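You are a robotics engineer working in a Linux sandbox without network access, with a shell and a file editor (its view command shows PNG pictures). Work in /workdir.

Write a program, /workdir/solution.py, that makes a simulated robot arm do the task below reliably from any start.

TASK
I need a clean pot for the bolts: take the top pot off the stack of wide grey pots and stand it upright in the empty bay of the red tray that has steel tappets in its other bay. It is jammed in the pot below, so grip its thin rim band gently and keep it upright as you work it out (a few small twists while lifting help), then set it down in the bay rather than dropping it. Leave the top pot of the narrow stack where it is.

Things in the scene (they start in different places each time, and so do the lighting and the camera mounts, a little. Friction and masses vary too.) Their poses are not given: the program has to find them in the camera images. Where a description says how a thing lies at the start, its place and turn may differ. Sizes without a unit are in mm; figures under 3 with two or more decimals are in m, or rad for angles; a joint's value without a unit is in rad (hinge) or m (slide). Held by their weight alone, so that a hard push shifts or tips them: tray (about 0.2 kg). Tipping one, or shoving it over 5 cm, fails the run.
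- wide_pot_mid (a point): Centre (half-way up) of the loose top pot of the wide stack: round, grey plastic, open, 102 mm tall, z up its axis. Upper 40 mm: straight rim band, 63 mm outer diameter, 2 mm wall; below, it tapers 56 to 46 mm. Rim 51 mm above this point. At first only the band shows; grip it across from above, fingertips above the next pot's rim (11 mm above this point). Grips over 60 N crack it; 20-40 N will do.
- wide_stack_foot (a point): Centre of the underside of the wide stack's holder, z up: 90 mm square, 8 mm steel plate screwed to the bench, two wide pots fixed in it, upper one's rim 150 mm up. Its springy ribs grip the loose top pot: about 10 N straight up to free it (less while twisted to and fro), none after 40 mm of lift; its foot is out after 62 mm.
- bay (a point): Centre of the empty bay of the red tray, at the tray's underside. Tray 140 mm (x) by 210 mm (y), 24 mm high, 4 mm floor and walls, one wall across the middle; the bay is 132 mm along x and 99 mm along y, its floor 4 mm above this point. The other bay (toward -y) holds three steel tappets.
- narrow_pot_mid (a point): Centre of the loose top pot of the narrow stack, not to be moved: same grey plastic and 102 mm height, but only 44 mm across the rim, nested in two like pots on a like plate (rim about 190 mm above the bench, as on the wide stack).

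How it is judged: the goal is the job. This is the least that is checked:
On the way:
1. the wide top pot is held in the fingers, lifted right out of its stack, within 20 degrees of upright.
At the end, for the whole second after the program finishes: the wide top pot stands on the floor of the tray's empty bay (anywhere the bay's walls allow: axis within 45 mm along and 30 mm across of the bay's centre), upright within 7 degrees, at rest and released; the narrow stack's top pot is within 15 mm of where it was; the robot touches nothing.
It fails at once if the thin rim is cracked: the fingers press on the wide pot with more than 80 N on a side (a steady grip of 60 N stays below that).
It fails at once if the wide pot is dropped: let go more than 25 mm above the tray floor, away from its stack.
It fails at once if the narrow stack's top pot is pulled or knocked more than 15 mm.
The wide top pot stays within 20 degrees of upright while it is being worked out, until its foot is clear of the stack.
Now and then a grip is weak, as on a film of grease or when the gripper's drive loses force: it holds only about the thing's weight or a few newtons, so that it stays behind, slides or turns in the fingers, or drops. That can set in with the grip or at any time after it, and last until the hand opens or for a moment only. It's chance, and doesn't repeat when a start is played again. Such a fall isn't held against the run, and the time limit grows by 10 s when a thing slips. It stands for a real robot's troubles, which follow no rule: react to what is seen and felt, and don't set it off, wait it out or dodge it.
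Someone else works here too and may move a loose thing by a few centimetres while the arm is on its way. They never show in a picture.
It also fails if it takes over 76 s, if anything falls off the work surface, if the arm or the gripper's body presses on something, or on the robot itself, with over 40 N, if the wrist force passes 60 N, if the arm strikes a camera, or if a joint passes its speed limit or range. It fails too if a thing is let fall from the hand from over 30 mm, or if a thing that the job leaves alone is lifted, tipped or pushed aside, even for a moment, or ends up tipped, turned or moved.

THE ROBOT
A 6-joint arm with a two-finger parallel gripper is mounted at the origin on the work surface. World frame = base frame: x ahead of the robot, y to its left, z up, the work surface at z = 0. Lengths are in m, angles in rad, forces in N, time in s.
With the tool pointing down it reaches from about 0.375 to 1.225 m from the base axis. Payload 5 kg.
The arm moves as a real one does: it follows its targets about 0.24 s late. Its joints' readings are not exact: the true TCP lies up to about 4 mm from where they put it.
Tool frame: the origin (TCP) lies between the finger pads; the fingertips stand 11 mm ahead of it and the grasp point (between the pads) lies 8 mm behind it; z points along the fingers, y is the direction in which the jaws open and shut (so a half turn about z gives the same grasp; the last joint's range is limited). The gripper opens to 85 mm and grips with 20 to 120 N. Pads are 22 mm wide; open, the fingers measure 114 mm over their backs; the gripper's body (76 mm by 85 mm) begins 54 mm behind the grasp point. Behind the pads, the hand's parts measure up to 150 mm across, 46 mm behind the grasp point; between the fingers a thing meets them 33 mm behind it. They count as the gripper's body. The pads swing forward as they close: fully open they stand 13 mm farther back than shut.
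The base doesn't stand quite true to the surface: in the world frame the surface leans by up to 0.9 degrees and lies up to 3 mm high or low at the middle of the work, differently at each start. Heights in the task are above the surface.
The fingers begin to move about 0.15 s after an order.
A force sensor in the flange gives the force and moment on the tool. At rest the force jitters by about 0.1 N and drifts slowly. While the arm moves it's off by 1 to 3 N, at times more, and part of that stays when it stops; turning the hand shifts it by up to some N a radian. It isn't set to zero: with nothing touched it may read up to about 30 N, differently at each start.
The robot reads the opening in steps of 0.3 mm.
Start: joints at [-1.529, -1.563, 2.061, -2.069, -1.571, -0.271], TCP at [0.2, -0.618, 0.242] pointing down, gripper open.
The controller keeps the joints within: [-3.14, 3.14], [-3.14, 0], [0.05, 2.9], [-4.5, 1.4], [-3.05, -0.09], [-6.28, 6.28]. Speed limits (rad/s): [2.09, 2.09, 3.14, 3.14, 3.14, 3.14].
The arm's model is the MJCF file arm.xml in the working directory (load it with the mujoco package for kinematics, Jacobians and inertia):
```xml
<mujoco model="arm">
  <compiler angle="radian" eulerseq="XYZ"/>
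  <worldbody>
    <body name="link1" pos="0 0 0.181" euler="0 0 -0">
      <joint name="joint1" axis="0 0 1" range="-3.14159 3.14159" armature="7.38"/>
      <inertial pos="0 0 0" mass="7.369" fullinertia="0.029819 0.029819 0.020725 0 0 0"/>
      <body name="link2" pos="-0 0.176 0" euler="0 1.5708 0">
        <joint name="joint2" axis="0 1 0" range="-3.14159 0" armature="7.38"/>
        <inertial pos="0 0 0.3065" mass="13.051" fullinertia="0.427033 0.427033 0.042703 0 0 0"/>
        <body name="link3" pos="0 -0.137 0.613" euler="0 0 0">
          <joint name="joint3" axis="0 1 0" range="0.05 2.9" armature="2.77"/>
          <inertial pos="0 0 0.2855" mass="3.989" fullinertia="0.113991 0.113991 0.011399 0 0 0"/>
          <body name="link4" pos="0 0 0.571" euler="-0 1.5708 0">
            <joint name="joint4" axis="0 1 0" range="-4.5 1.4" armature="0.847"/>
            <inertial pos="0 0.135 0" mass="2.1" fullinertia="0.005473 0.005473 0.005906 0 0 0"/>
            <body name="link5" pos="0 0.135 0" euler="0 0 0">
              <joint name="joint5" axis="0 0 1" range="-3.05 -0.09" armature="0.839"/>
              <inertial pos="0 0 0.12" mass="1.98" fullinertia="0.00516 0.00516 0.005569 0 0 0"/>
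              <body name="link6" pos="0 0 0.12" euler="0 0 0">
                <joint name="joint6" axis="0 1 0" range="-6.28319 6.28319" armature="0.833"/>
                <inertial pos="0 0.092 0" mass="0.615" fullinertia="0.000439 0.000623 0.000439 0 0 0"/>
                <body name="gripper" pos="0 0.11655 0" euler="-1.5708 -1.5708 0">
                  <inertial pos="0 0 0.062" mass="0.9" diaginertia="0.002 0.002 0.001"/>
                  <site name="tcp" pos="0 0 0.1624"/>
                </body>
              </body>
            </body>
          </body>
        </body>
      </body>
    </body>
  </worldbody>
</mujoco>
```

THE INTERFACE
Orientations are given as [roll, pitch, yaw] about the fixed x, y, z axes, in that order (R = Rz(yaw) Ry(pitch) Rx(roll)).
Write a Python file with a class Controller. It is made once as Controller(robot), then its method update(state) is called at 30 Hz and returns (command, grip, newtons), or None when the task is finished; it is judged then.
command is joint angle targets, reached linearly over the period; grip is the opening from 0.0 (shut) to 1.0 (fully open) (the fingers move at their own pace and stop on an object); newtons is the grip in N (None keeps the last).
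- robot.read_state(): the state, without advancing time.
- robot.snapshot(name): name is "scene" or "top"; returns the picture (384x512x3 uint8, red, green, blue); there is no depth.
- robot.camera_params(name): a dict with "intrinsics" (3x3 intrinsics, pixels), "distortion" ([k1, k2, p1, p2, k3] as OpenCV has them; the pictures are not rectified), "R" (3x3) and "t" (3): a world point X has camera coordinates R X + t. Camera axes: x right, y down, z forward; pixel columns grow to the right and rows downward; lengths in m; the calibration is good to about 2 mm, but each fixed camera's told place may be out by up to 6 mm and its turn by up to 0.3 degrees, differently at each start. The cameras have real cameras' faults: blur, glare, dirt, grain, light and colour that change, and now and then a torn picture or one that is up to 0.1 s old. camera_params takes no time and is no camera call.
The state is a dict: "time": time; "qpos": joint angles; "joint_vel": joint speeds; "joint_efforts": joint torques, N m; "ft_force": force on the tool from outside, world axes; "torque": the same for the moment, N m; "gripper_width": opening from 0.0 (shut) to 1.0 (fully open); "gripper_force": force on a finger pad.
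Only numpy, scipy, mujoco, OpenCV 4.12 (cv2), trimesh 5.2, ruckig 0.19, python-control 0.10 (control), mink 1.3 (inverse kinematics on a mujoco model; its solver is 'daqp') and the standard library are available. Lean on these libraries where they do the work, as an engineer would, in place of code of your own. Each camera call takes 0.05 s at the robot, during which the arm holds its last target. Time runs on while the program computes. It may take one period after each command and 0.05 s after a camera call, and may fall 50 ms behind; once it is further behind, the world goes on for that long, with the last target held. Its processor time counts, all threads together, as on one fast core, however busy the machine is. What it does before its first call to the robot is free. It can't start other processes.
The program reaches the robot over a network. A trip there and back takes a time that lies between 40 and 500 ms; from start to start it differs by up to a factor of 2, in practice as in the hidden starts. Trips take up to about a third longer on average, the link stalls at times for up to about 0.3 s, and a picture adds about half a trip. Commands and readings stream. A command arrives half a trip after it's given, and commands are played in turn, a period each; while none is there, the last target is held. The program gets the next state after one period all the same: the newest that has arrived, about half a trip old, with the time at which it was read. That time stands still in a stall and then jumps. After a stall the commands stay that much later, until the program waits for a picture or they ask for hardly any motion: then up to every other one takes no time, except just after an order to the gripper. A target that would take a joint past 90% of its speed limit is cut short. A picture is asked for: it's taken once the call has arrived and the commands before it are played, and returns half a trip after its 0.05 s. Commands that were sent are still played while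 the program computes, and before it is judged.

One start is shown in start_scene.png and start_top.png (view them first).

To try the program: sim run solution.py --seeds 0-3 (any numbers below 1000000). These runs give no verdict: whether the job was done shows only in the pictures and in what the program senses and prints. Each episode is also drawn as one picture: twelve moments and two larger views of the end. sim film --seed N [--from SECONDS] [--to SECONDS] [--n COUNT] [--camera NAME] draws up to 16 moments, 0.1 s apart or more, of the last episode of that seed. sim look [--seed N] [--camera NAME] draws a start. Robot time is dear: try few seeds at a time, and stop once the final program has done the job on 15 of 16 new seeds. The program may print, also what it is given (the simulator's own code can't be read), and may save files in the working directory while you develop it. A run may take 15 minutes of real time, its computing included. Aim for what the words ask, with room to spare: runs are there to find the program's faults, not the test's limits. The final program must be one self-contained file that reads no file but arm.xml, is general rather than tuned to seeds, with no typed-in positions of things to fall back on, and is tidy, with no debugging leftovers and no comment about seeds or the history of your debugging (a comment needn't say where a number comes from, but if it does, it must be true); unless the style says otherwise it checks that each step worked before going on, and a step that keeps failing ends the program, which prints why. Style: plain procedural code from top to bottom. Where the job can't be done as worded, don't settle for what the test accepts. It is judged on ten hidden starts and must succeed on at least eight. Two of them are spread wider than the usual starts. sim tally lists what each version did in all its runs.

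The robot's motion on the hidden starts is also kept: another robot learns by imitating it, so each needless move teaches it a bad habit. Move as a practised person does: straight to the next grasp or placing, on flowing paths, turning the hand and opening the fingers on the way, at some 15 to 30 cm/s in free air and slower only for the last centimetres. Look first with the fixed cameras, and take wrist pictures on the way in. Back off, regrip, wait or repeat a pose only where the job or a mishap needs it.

View /workdir/start_scene.png

View /workdir/start_top.png

```bash
cd /workdir; ls -la; sim --help; sim run --help; sim look --help; sim film --help; nproc; python -V
```

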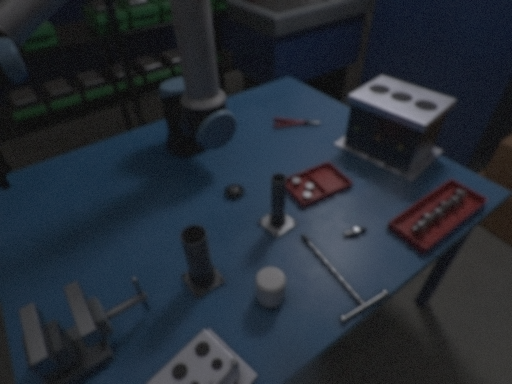

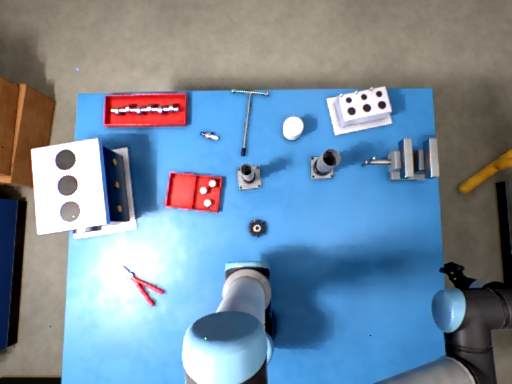

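```text
total 508
drwxr-xr-x  3 agent agent   4096 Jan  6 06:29 .
drwxr-xr-x 23 root  root    4096 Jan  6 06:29 ..
-rw-r--r--  1 agent agent   1916 Jan  1  1970 arm.xml
drwxr-xr-x  2 agent agent   4096 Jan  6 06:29 pics
-rw-r--r--  1 agent agent 287168 Jan  1  1970 start_scene.png
-rw-r--r--  1 agent agent 210397 Jan  1  1970 start_top.png
usage: sim [-h] {run,look,film,tally} ...

positional arguments:
  {run,look,film,tally}

options:
  -h, --help            show this help message and exit
usage: sim run [-h] [--seeds SEEDS] [--film] program

positional arguments:
  program

options:
  -h, --help     show this help message and exit
  --seeds SEEDS
  --film
usage: sim look [-h] [--seed SEED] [--camera CAMERA]

options:
  -h, --help       show this help message and exit
  --seed SEED
  --camera CAMERA
usage: sim film [-h] [--seed SEED] [--from START] [--to STOP] [--n N]
                [--camera CAMERA]

options:
  -h, --help       show this help message and exit
  --seed SEED
  --from START
  --to STOP
  --n N
  --camera CAMERA
4
Python 3.13.15
```

```bash
cd /workdir; for s in 1 2 3; do sim look --seed $s; done; sim look --seed 1 --camera top; ls -la pics; sim tally
```

```text
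picture: /workdir/pics/look_1.png
picture: /workdir/pics/look_2.png
picture: /workdir/pics/look_3.png
picture: /workdir/pics/look_4.png
total 1040
drwxr-xr-x 2 agent agent   4096 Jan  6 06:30 .
drwxr-xr-x 3 agent agent   4096 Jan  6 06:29 ..
-rw-r--r-- 1 agent agent 279587 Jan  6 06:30 look_1.png
-rw-r--r-- 1 agent agent 277524 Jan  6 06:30 look_2.png
-rw-r--r-- 1 agent agent 271583 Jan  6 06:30 look_3.png
-rw-r--r-- 1 agent agent 217805 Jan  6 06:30 look_4.png
no runs yet
```

View /workdir/pics/look_1.png

View /workdir/pics/look_2.png

View /workdir/pics/look_4.png

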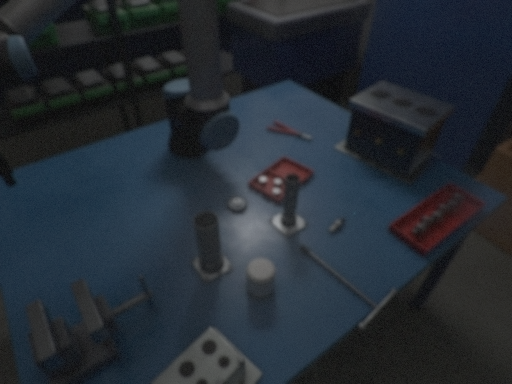

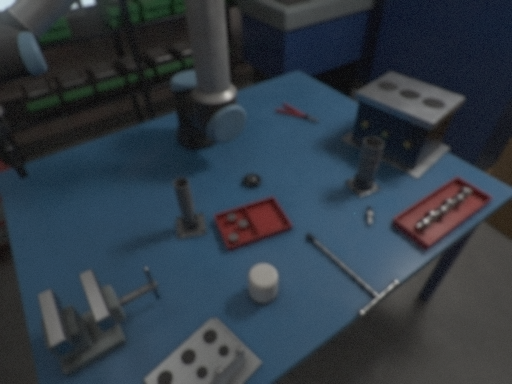

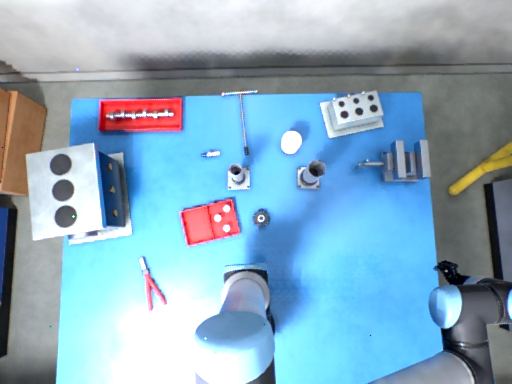

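```bash
cd /workdir; mkdir -p dev data; cat > dev/collect.py <<'E'
import numpy as np, pickle, time, os
class Controller:
    def __init__(self, robot):
        self.r=robot
    def update(self, s):
        d={'state':s}
        for n in ('top','scene'):
            d[n+'_p']=self.r.camera_params(n); d[n]=[]
        for i in range(3):
            for n in ('top','scene'):
                d[n].append(self.r.snapshot(n)); print(self.r.read_state()['time'],end=' ')
        k=len(os.listdir('/workdir/data'))
        pickle.dump(d,open('/workdir/data/c%02d_%d.pkl'%(k,os.getpid()),'wb'))
        print(k); 
        if k==0: print(s, d['top_p'], d['scene_p'])
        return None
E
time sim run dev/collect.py --seeds 0-11; ls data pics
```

```text
seed 0: ran (3.65 s)
  peaks (forces smoothed over 0.04 s; joint_speed as a share of its limit): {'wrist_N': 0.04, 'joint_speed': 0.0}
  printed:
    0.2667 0.6583 1.0333 1.4333 1.85 2.2417 3
seed 1: ran (3.38 s)
  peaks (forces smoothed over 0.04 s; joint_speed as a share of its limit): {'wrist_N': 0.03, 'joint_speed': 0.0}
  printed:
    0.2333 0.6 0.95 1.2917 1.65 1.9833 2
seed 2: ran (3.3 s)
  peaks (forces smoothed over 0.04 s; joint_speed as a share of its limit): {'wrist_N': 0.02, 'joint_speed': 0.0}
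  printed:
    0.2417 0.575 0.9167 1.2333 1.5667 1.8917 1
seed 3: ran (2.97 s)
  peaks (forces smoothed over 0.04 s; joint_speed as a share of its limit): {'wrist_N': 0.03, 'joint_speed': 0.0}
  printed:
    0.2 0.475 0.7583 1.025 1.3083 1.5917 0
    {'time': 0.0, 'qpos': array([-1.52899846, -1.56329902,  2.06119938, -2.06879981, -1.57079558,
           -0.27100001]), 'joint_vel': array([-3.30849773e-04,  5.49701585e-04, -4.02308404e-05,  9.31698463e-04,
           -9.16136383e-04, -4.92940908e-04]), 'joint_efforts': array([-7.49726493e-01, -4.19074089e+01, -4.16226416e+01, -4.12116925e+00,
           -1.36748212e-02, -5.96570141e-03]), 'ft_force': array([3.62244895, 0.086006  , 0.53472941]), 'torque': array([-0.00711841, -0.04611327,  0.0328007 ]), 'gripper_force': 0.0, 'gripper_width': 1.000983606557377} {'intrinsics': array([[314.256,   0.   , 257.388],
           [  0.   , 313.776, 194.5  ],
           [  0.   ,   0.   ,   1.   ]]), 'distortion': array([-0.05363,  0.0599 ,  0.00045,  0.00134, -0.0205 ]), 'R': array([[ 0.0234994 , -0.99965094, -0.01207409],
           [-0.99467869, -0.02216728, -0.10061275],
           [ 0.10030998,  0.01437418, -0.9948524 ]]), 't': array([-0.02960825,  0.49103061,  1.21956325])} {'intrinsics': array([[343.84,   0.  , 256.3 ],
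           [  0.  , 343.68, 191.82],
           [  0.  ,   0.  ,   1.  ]]), 'distortion': array([-0.028 ,  0.0185,  0.    ,  0.    ,  0.    ]), 'R': array([[ 0.56895175,  0.8223411 ,  0.00700115],
           [ 0.57515428, -0.39181729, -0.71810637],
           [-0.58778521,  0.41259462, -0.69589814]]), 't': array([-0.25055301, -0.24367612,  1.45360344])}
seed 4: ran (3.25 s)
  peaks (forces smoothed over 0.04 s; joint_speed as a share of its limit): {'wrist_N': 0.05, 'joint_speed': 0.0}
  printed:
    0.225 0.5417 0.875 1.1833 1.525 1.8583 5
seed 5: ran (2.89 s)
  peaks (forces smoothed over 0.04 s; joint_speed as a share of its limit): {'wrist_N': 0.03, 'joint_speed': 0.0}
  printed:
    0.2 0.4583 0.725 0.9917 1.25 1.525 4
seed 6: ran (4.06 s)
  peaks (forces smoothed over 0.04 s; joint_speed as a share of its limit): {'wrist_N': 0.04, 'joint_speed': 0.0}
  printed:
    0.3 0.7333 1.3083 1.75 2.1833 2.6333 7
seed 7: ran (2.9 s)
  peaks (forces smoothed over 0.04 s; joint_speed as a share of its limit): {'wrist_N': 0.03, 'joint_speed': 0.0}
  printed:
    0.1917 0.475 0.75 1.0167 1.275 1.5333 6
seed 8: ran (3.18 s)
  peaks (forces smoothed over 0.04 s; joint_speed as a share of its limit): {'wrist_N': 0.02, 'joint_speed': 0.0}
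  printed:
    0.2417 0.5583 0.8583 1.1583 1.475 1.7917 9
seed 9: ran (2.97 s)
  peaks (forces smoothed over 0.04 s; joint_speed as a share of its limit): {'wrist_N': 0.03, 'joint_speed': 0.0}
  printed:
    0.2167 0.475 0.725 1.0417 1.3167 1.5917 8
seed 10: ran (3.06 s)
  peaks (forces smoothed over 0.04 s; joint_speed as a share of its limit): {'wrist_N': 0.03, 'joint_speed': 0.0}
  printed:
    0.2 0.4667 0.7583 1.1167 1.4 1.6833 10
seed 11: ran (3.39 s)
  peaks (forces smoothed over 0.04 s; joint_speed as a share of its limit): {'wrist_N': 0.05, 'joint_speed': 0.0}
  printed:
    0.2333 0.5833 0.9333 1.275 1.6417 2.0 11
12 run
data:
c00_1149.pkl
c01_1147.pkl
c02_1146.pkl
c03_1144.pkl
c04_2259.pkl
c05_2233.pkl
c06_2288.pkl
c07_2283.pkl
c08_3333.pkl
c09_3321.pkl
c10_3416.pkl
c11_3431.pkl

pics:
look_1.png
look_2.png
look_3.png
look_4.png

real	0m26.738s
user	0m0.021s
sys	0m0.007s
```

```bash
cd /workdir; cat > dev/v0.py <<'E'
import numpy as np,pickle,glob,cv2
fs=sorted(glob.glob('data/c*.pkl'));D=[pickle.load(open(f,'rb')) for f in fs]
for d in D:
    print([np.round(-d[n+'_p']['R'].T@d[n+'_p']['t'],3) for n in('top','scene')],d['top_p']['intrinsics'][0,0],d['scene_p']['intrinsics'][0,0],d['state']['ft_force'].round(1))
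def mos(ims,c): return np.vstack([np.hstack(ims[i:i+c]) for i in range(0,len(ims),c)])[:,:,::-1]
cv2.imwrite('pics/a.png',mos([cv2.resize(d['top'][0][70:290,90:420],None,fx=2,fy=2,interpolation=cv2.INTER_CUBIC) for d in D],3))
def g(d):
    a=np.mean(d['scene'],0)[100:340,110:440]; return cv2.resize(np.clip(a*90/a.mean(),0,255).astype('u1'),None,fx=2,fy=2,interpolation=cv2.INTER_CUBIC)
cv2.imwrite('pics/b.png',mos([g(d) for d in D],3))
E
python dev/v0.py
```

View /workdir/pics/a.png

View /workdir/pics/b.png

```text
[array([ 0.367, -0.036,  1.262]), array([ 1.137, -0.489,  0.838])] 314.25600000000003 343.84000000000003 [3.6 0.1 0.5]
[array([ 0.368, -0.028,  1.267]), array([ 1.148, -0.477,  0.827])] 314.25600000000003 343.84000000000003 [ -0.3  -2.7 -10.9]
[array([ 0.376, -0.03 ,  1.262]), array([ 1.144, -0.499,  0.801])] 314.25600000000003 343.84000000000003 [ 1.1 -7.4 -3.3]
[array([ 0.379, -0.052,  1.242]), array([ 1.131, -0.483,  0.845])] 314.25600000000003 343.84000000000003 [  4.    7.6 -12.7]
[array([ 0.372, -0.036,  1.25 ]), array([ 1.138, -0.5  ,  0.826])] 314.25600000000003 343.84000000000003 [ 1.7 -8.9 -1.8]
[array([ 0.374, -0.04 ,  1.266]), array([ 1.154, -0.458,  0.831])] 314.25600000000003 343.84000000000003 [-9.1 -0.9 -2.7]
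[array([ 0.351, -0.055,  1.244]), array([ 1.118, -0.502,  0.808])] 314.25600000000003 343.84000000000003 [ 2.1 -7.1  0.8]
[array([ 0.412, -0.049,  1.256]), array([ 1.142, -0.486,  0.833])] 314.25600000000003 343.84000000000003 [-3.9 10.2  1.1]
[array([ 0.384, -0.025,  1.265]), array([ 1.147, -0.465,  0.814])] 314.25600000000003 343.84000000000003 [-3.9 -2.6 -5.5]
[array([ 0.398, -0.021,  1.258]), array([ 1.167, -0.477,  0.804])] 314.25600000000003 343.84000000000003 [-0.2  0.2  6.5]
[array([ 0.411, -0.046,  1.272]), array([ 1.143, -0.476,  0.823])] 314.25600000000003 343.84000000000003 [ 2.6 13.2  7.7]
[array([ 0.361, -0.033,  1.267]), array([ 1.121, -0.456,  0.834])] 314.25600000000003 343.84000000000003 [-6.   3.9 -4.6]
```

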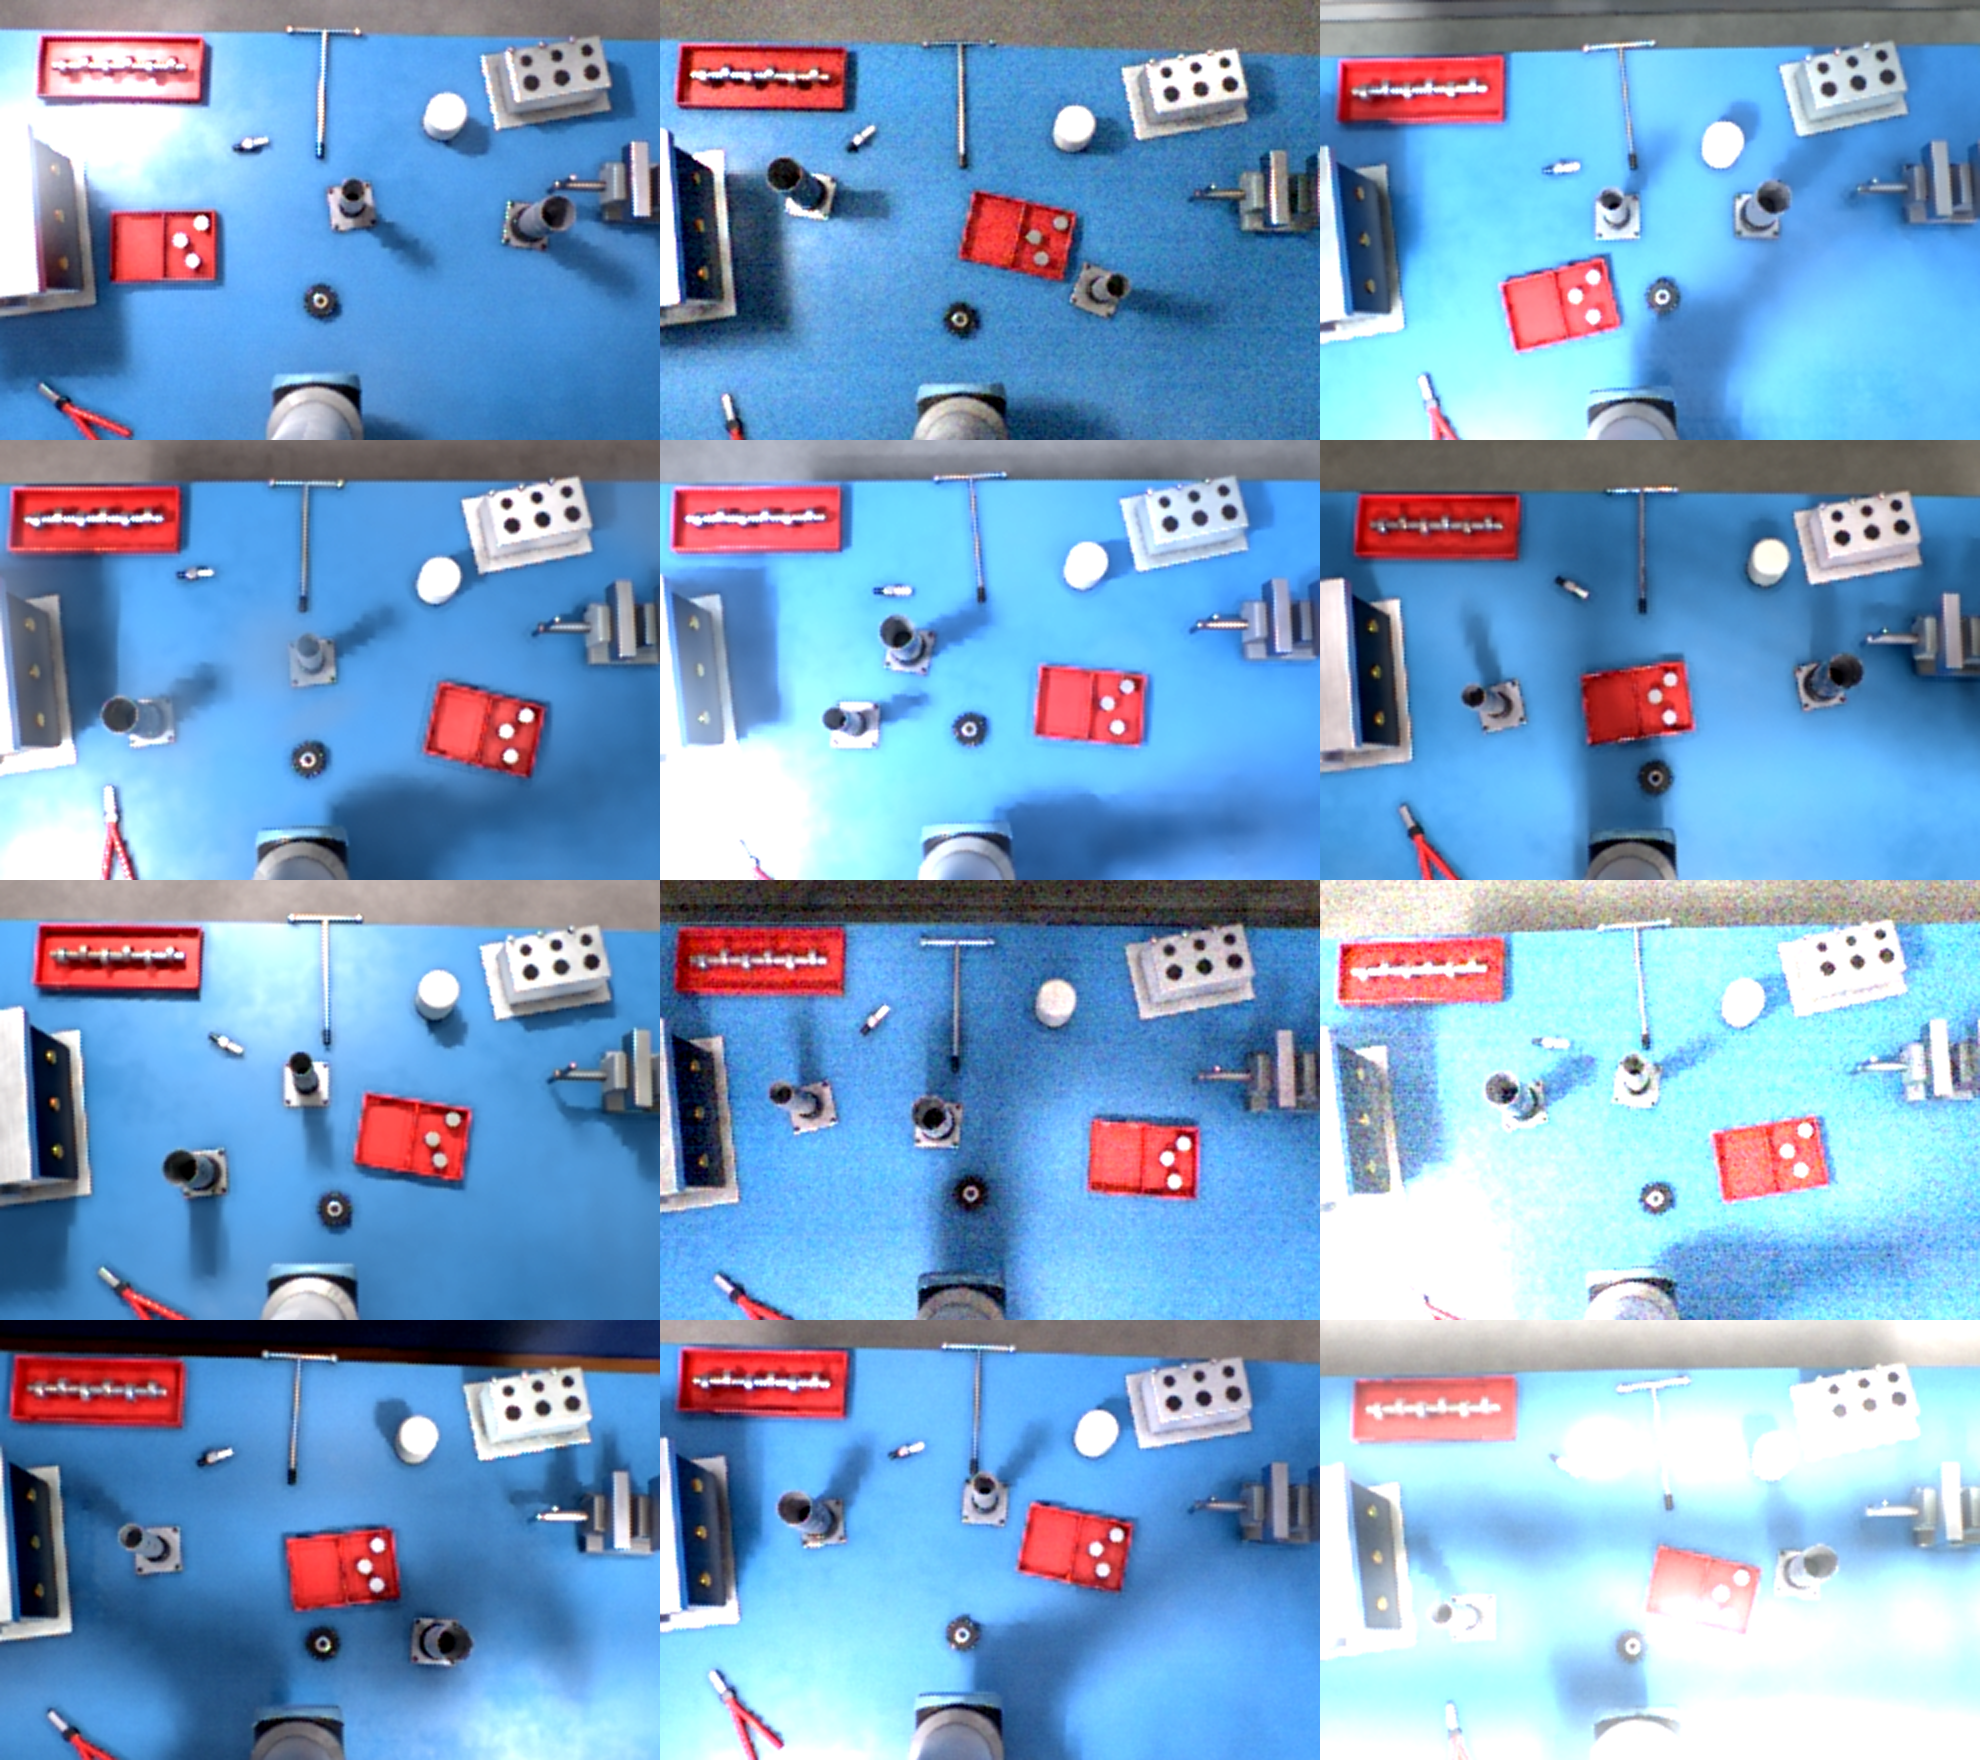

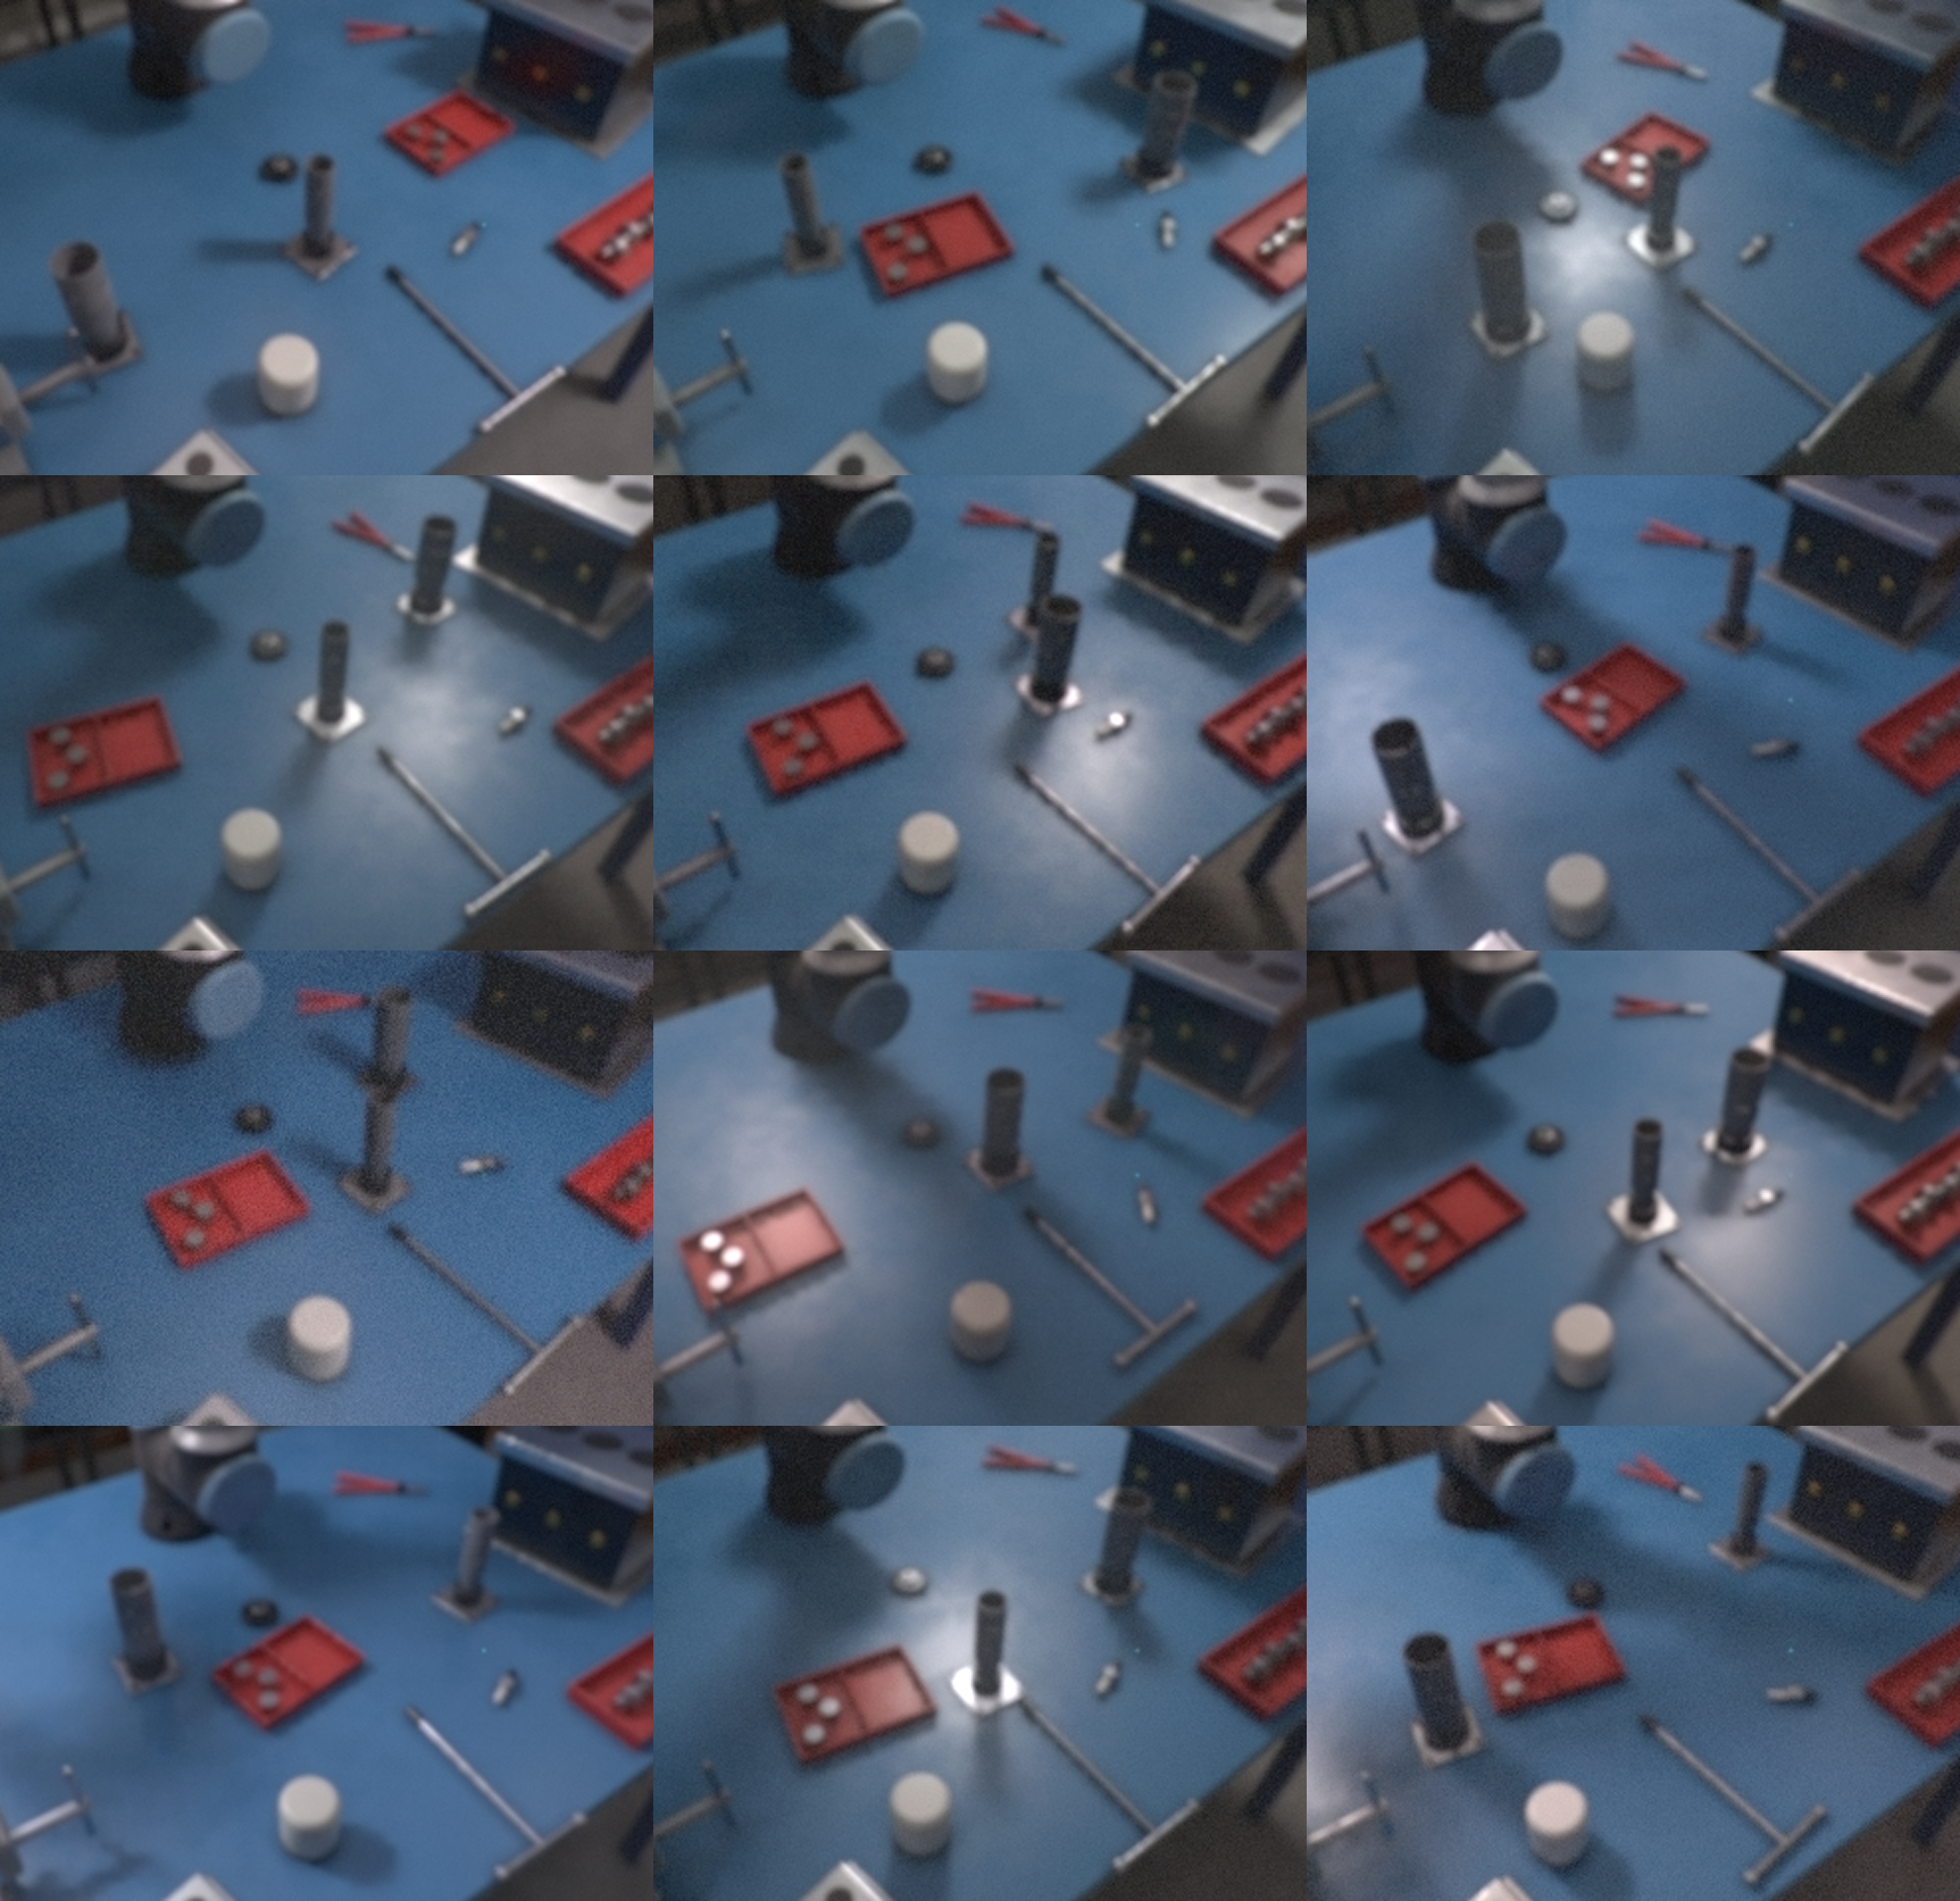

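```bash
cd /workdir; cat > dev/vis.py <<'E'
import numpy as np, cv2
from scipy.ndimage import maximum_filter
STACK_TOP=0.190
WIDE_R,NARROW_R=0.0315,0.022
TRAY_HALF=np.array([0.070,0.105]); TRAY_H=0.024
def make_view(pics, par):
    K=np.array(par['intrinsics']); R=np.array(par['R']); t=np.array(par['t'])
    rgb=cv2.undistort(np.mean(pics,0).astype(np.float32),K,np.array(par['distortion']))
    rgb=cv2.GaussianBlur(rgb,(0,0),0.7)
    r,g,b=cv2.split(rgb)
    floor=0.1*np.median(b)
    return dict(P=(K@np.c_[R,t]).astype(np.float32),eye=-R.T@t,rgb=rgb,
        shade=np.log(0.7*b+0.3*g+floor), blue=np.log((b+floor)/(r+floor)),
        red=np.clip((r-np.maximum(g,b))/(r+floor)/0.25,0,1))
def project(v,p):
    h=p.astype(np.float32)@v['P'][:,:3].T+v['P'][:,3]
    return h[...,:2]/h[...,2:]
def sample(v,layer,p):
    uv=project(v,p.reshape(-1,3)); n=len(uv)
    uv=np.resize(uv,(-(-n//1024),1024,2))
    return cv2.remap(v[layer],uv,None,cv2.INTER_LINEAR,borderMode=cv2.BORDER_REPLICATE).ravel()[:n].reshape(p.shape[:-1])
def outline(v,top,axis,prof,nside):
    top=np.atleast_2d(top).astype(np.float32)
    away=top-v['eye'].astype(np.float32); away[:,2]=0; away/=np.linalg.norm(away,axis=1,keepdims=True)
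    side=np.cross([0,0,1],away).astype(np.float32)
    d=np.linspace(0.005,0.115,nside); arc=np.linspace(-1.3,1.3,nside)
    ang=np.r_[np.full(nside,np.pi/2),np.full(nside,-np.pi/2),arc]; dep=np.r_[d,d,0*arc]
    n=np.cos(ang).astype('f4')[:,None]*away[:,None]+np.sin(ang).astype('f4')[:,None]*side[:,None]
    return top[:,None]-(dep[:,None]*[0,0,1]).astype('f4')+np.float32(prof)*n,n
def stack_score(v,top,r,nside=6,gap=0.004):
    p,n=outline(v,top,None,r,nside)
    a,b=p+np.float32(gap)*n,p-np.float32(gap)*n
    e=np.tanh((sample(v,'shade',a)-sample(v,'shade',b))/0.3)
    return e.mean(1)
def grid(c,half,step,z):
    xs=np.arange(-half[0],half[0]+1e-9,step)+c[0]; ys=np.arange(-half[1],half[1]+1e-9,step)+c[1]
    X,Y=np.meshgrid(xs,ys,indexing='ij'); return np.stack([X,Y,0*X+z],-1)
E
cat > dev/v1.py <<'E'
import sys;sys.path.insert(0,'dev')
from vis import *
import pickle,glob,time
fs=sorted(glob.glob('data/c*.pkl'));D=[pickle.load(open(f,'rb')) for f in fs]
tiles=[]
for d in D:
    t0=time.time()
    V=[make_view(d[n][:1],d[n+'_p']) for n in('top','scene')]
    G=grid((0.65,0),(0.35,0.6),0.005,STACK_TOP); row=[]
    for r in (WIDE_R,NARROW_R):
        S=[maximum_filter(stack_score(v,G.reshape(-1,3),r).reshape(G.shape[:2]),3) for v in V]
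        T=S[0]+S[1]; out=[]
        for k in range(3):
            i=np.unravel_index(T.argmax(),T.shape); out.append((G[i][:2].round(3).tolist(),round(float(S[0][i]),2),round(float(S[1][i]),2)))
            T[np.linalg.norm(G-G[i],axis=-1)<0.06]=-9
        print(r,out)
        c=out[0][0]; F=grid(c,(0.016,0.016),0.0005,STACK_TOP).reshape(-1,3); s=''
        for n in('top','scene'):
            for k in range(3):
                v=make_view(d[n][k:k+1],d[n+'_p']); p=F[stack_score(v,F,r,12,0.003).argmax()]; s+=str(((p[:2]-c)*1e3).round(1))
            s+=' | '
            v=make_view(d[n],d[n+'_p'])
            uv=project(v,outline(v,p,None,r,12)[0][0]); m=project(v,np.r_[p[:2],0.11]).astype(int)
            im=v['rgb'][m[1]-40:m[1]+40,m[0]-30:m[0]+30]; im=cv2.resize(np.clip(im*130/im.mean(),0,255).astype('u1'),None,fx=4,fy=4,interpolation=cv2.INTER_CUBIC)
            for q in uv: cv2.circle(im,tuple(((q-m+[30.5,40.5])*4-.5).round().astype(int)),1,(255,255,0),-1)
            tiles.append(im)
        print('      ',s)
    print(time.time()-t0)
cv2.imwrite('pics/a.png',np.vstack([np.hstack(tiles[i:i+8]) for i in range(0,len(tiles),8)])[:,:,::-1])
E
python dev/v1.py
```

View /workdir/pics/a.png

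```text
0.0315 [([0.565, -0.405], 0.46, 0.54), ([0.44, 0.475], 0.63, 0.36), ([0.57, -0.065], 0.62, 0.35)]
       [ 3.  -5.5][ 3.  -5.5][ 3.  -5.5] | [-5.  5.][-4.5  5.5][-4.5  5.5] | 
0.022 [([0.585, -0.055], 0.86, 0.63), ([0.55, -0.41], 0.75, 0.56), ([0.43, 0.475], 0.67, 0.31)]
       [-6.  6.][-6.  6.][-6.  6.] | [5. 3.][4.5 2.5][5. 3.] | 
0.5284488201141357
0.0315 [([0.445, 0.48], 0.62, 0.46), ([0.615, 0.315], 0.87, 0.14), ([0.55, -0.12], 0.7, 0.27)]
       [-5.5 -6.5][-9.5 -6.5][-9.  -8.5] | [ 9.  -0.5][14. -5.][10.  -1.5] | 
0.022 [([0.625, 0.33], 0.93, 0.38), ([0.435, -0.26], 0.58, 0.59), ([0.43, 0.475], 0.73, 0.42)]
       [6.  5.5][4.5 5.5][4.5 6.5] | [-7.  -1.5][-10.5   2.5][-10.5   1.5] | 
0.5025191307067871
0.0315 [([0.59, -0.25], 0.55, 0.65), ([0.595, 0.02], 0.54, 0.37), ([0.445, 0.08], 0.78, 0.09)]
       [-2.   2.5][-2.   2.5][-2.   2.5] | [ 5.5 -3.5][ 6.5 -4.5][ 7.5 -5. ] | 
0.022 [([0.58, -0.245], 0.77, 0.54), ([0.645, -0.015], 0.39, 0.58), ([0.585, 0.03], 0.38, 0.53)]
       [-0.5  4.5][-0.5  4.5][-1.   4.5] | [6.5 0. ][6.5 0. ][ 6.5 -1. ] | 
0.517845869064331
0.0315 [([0.45, 0.315], 0.77, 0.73), ([0.385, -0.01], 0.87, 0.02), ([0.44, 0.48], 0.44, 0.43)]
       [6.  0.5][6.  0.5][6. 0.] | [-8.  8.][-8.   9.5][-8.   8.5] | 
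0.022 [([0.45, 0.32], 0.74, 0.62), ([0.565, -0.005], 0.3, 0.77), ([0.43, 0.48], 0.5, 0.4)]
       [7.  7.5][7.  7.5][7.  7.5] | [-13.5  11.5][-14.5  13.5][-13.   10.5] | 
0.531090497970581
0.0315 [([0.59, 0.115], 0.52, 0.61), ([0.415, 0.005], 0.83, 0.02), ([0.45, 0.22], 0.37, 0.42)]
       [0.5 4.5][0. 4.][0. 4.] | [4.5 1.5][3.5 3. ][6.5 0. ] | 
0.022 [([0.585, 0.125], 0.95, 0.74), ([0.435, 0.225], 0.65, 0.74), ([0.68, 0.0], 0.27, 0.53)]
       [5.5 6.5][5.5 6.5][5.5 6.5] | [ 6.  -3.5][2.5 1. ][ 5. -2.] | 
0.5284979343414307
0.0315 [([0.53, -0.355], 0.63, 0.93), ([0.44, 0.47], 0.63, 0.47), ([0.36, -0.035], 0.92, 0.17)]
       [5.  3.5][5.  3.5][5.  3.5] | [ 3.5 -1.5][ 2.5 -1.5][ 3.5 -1.5] | 
0.022 [([0.53, -0.36], 0.9, 0.83), ([0.48, 0.29], 0.6, 0.68), ([0.425, 0.475], 0.65, 0.43)]
       [9. 1.][9. 1.][10.   1.5] | [-6.  4.][-7.5  5. ][-8.  4.] | 
0.5093977451324463
0.0315 [([0.415, 0.235], 0.78, 0.49), ([0.35, -0.025], 0.88, 0.06), ([0.435, 0.475], 0.63, 0.21)]
       [4.  3.5][4.  3.5][4.  3.5] | [5.5 7.5][14.5 -0.5][5.5 5.5] | 
0.022 [([0.605, 0.035], 0.96, 0.56), ([0.415, 0.24], 0.98, 0.48), ([0.415, 0.475], 0.71, 0.26)]
       [-2.5  4.5][-2.5  4.5][-2.5  4.5] | [4.  1.5][1.  5.5][1.5 6. ] | 
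0.5310578346252441
0.0315 [([0.53, 0.065], 0.63, 0.76), ([0.39, -0.01], 0.95, -0.01), ([0.44, 0.48], 0.54, 0.35)]
       [-9.   3.5][-1.   4.5][-1.5  5. ] | [4.5 1.5][4.5 1. ][4.5 1.5] | 
0.022 [([0.525, 0.07], 0.91, 0.73), ([0.56, 0.32], 0.6, 0.34), ([0.61, 0.005], 0.38, 0.54)]
       [2.5 6. ][1.5 5.5][2.5 6. ] | [2.5 4. ][3.  3.5][2.5 2.5] | 
0.5311019420623779
0.0315 [([0.575, 0.225], 0.38, 0.65), ([0.63, -0.015], 0.38, 0.47), ([0.45, 0.475], 0.28, 0.47)]
       [-2.5 13.5][-3.  11.5][-5.5 10.5] | [ 6. -7.][ 6. -7.][ 5.5 -6. ] | 
0.022 [([0.58, 0.23], 0.78, 0.73), ([0.61, 0.0], 0.41, 0.84), ([0.665, -0.045], 0.29, 0.73)]
       [4.  6.5][5.5 5.5][4.  6.5] | [-5.  -3.5][-5.  -3.5][-7.  -1.5] | 
0.6042866706848145
0.0315 [([0.38, -0.26], 0.72, 0.68), ([0.375, -0.035], 0.97, 0.08), ([0.55, -0.135], 0.65, 0.34)]
       [-6.5  3. ][-6.5  3. ][-6.5  3. ] | [12.5  2.5][12.5  2.5][12.5  2.5] | 
0.022 [([0.375, -0.26], 0.91, 0.69), ([0.365, -0.04], 0.94, 0.09), ([0.555, -0.135], 0.54, 0.45)]
       [-9.5 -1. ][-9.5 -0.5][-9.  0.] | [7. 5.][9.  4.5][9.  4.5] | 
0.5065011978149414
0.0315 [([0.58, 0.3], 0.57, 0.46), ([0.63, -0.045], 0.56, 0.46), ([0.475, -0.245], 0.78, 0.08)]
       [0.5 4.5][0.5 4.5][1. 3.] | [6.5 3. ][5.5 4. ][5.5 4. ] | 
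0.022 [([0.63, -0.015], 0.58, 0.86), ([0.575, 0.315], 0.87, 0.49), ([0.67, -0.065], 0.26, 0.74)]
       [7.5 4. ][14.  5.][7.5 4. ] | [ 5.5 -7.5][ 6.5 -8.5][ 4.5 -6.5] | 
0.49032068252563477
0.0315 [([0.51, -0.315], 0.26, 0.86), ([0.57, -0.335], -0.01, 0.63), ([0.495, -0.06], 0.35, 0.26)]
       [1.5 7.5][0. 8.][1.5 8. ] | [2.  0.5][2.  0.5][0.5 0.5] | 
0.022 [([0.495, -0.315], 0.6, 0.77), ([0.425, 0.33], 0.14, 0.63), ([0.93, -0.39], 0.04, 0.64)]
       [6.5 0. ][2.5 2.5][6.5 0. ] | [7. 5.][6. 5.][6.  4.5] | 
0.4876725673675537
```

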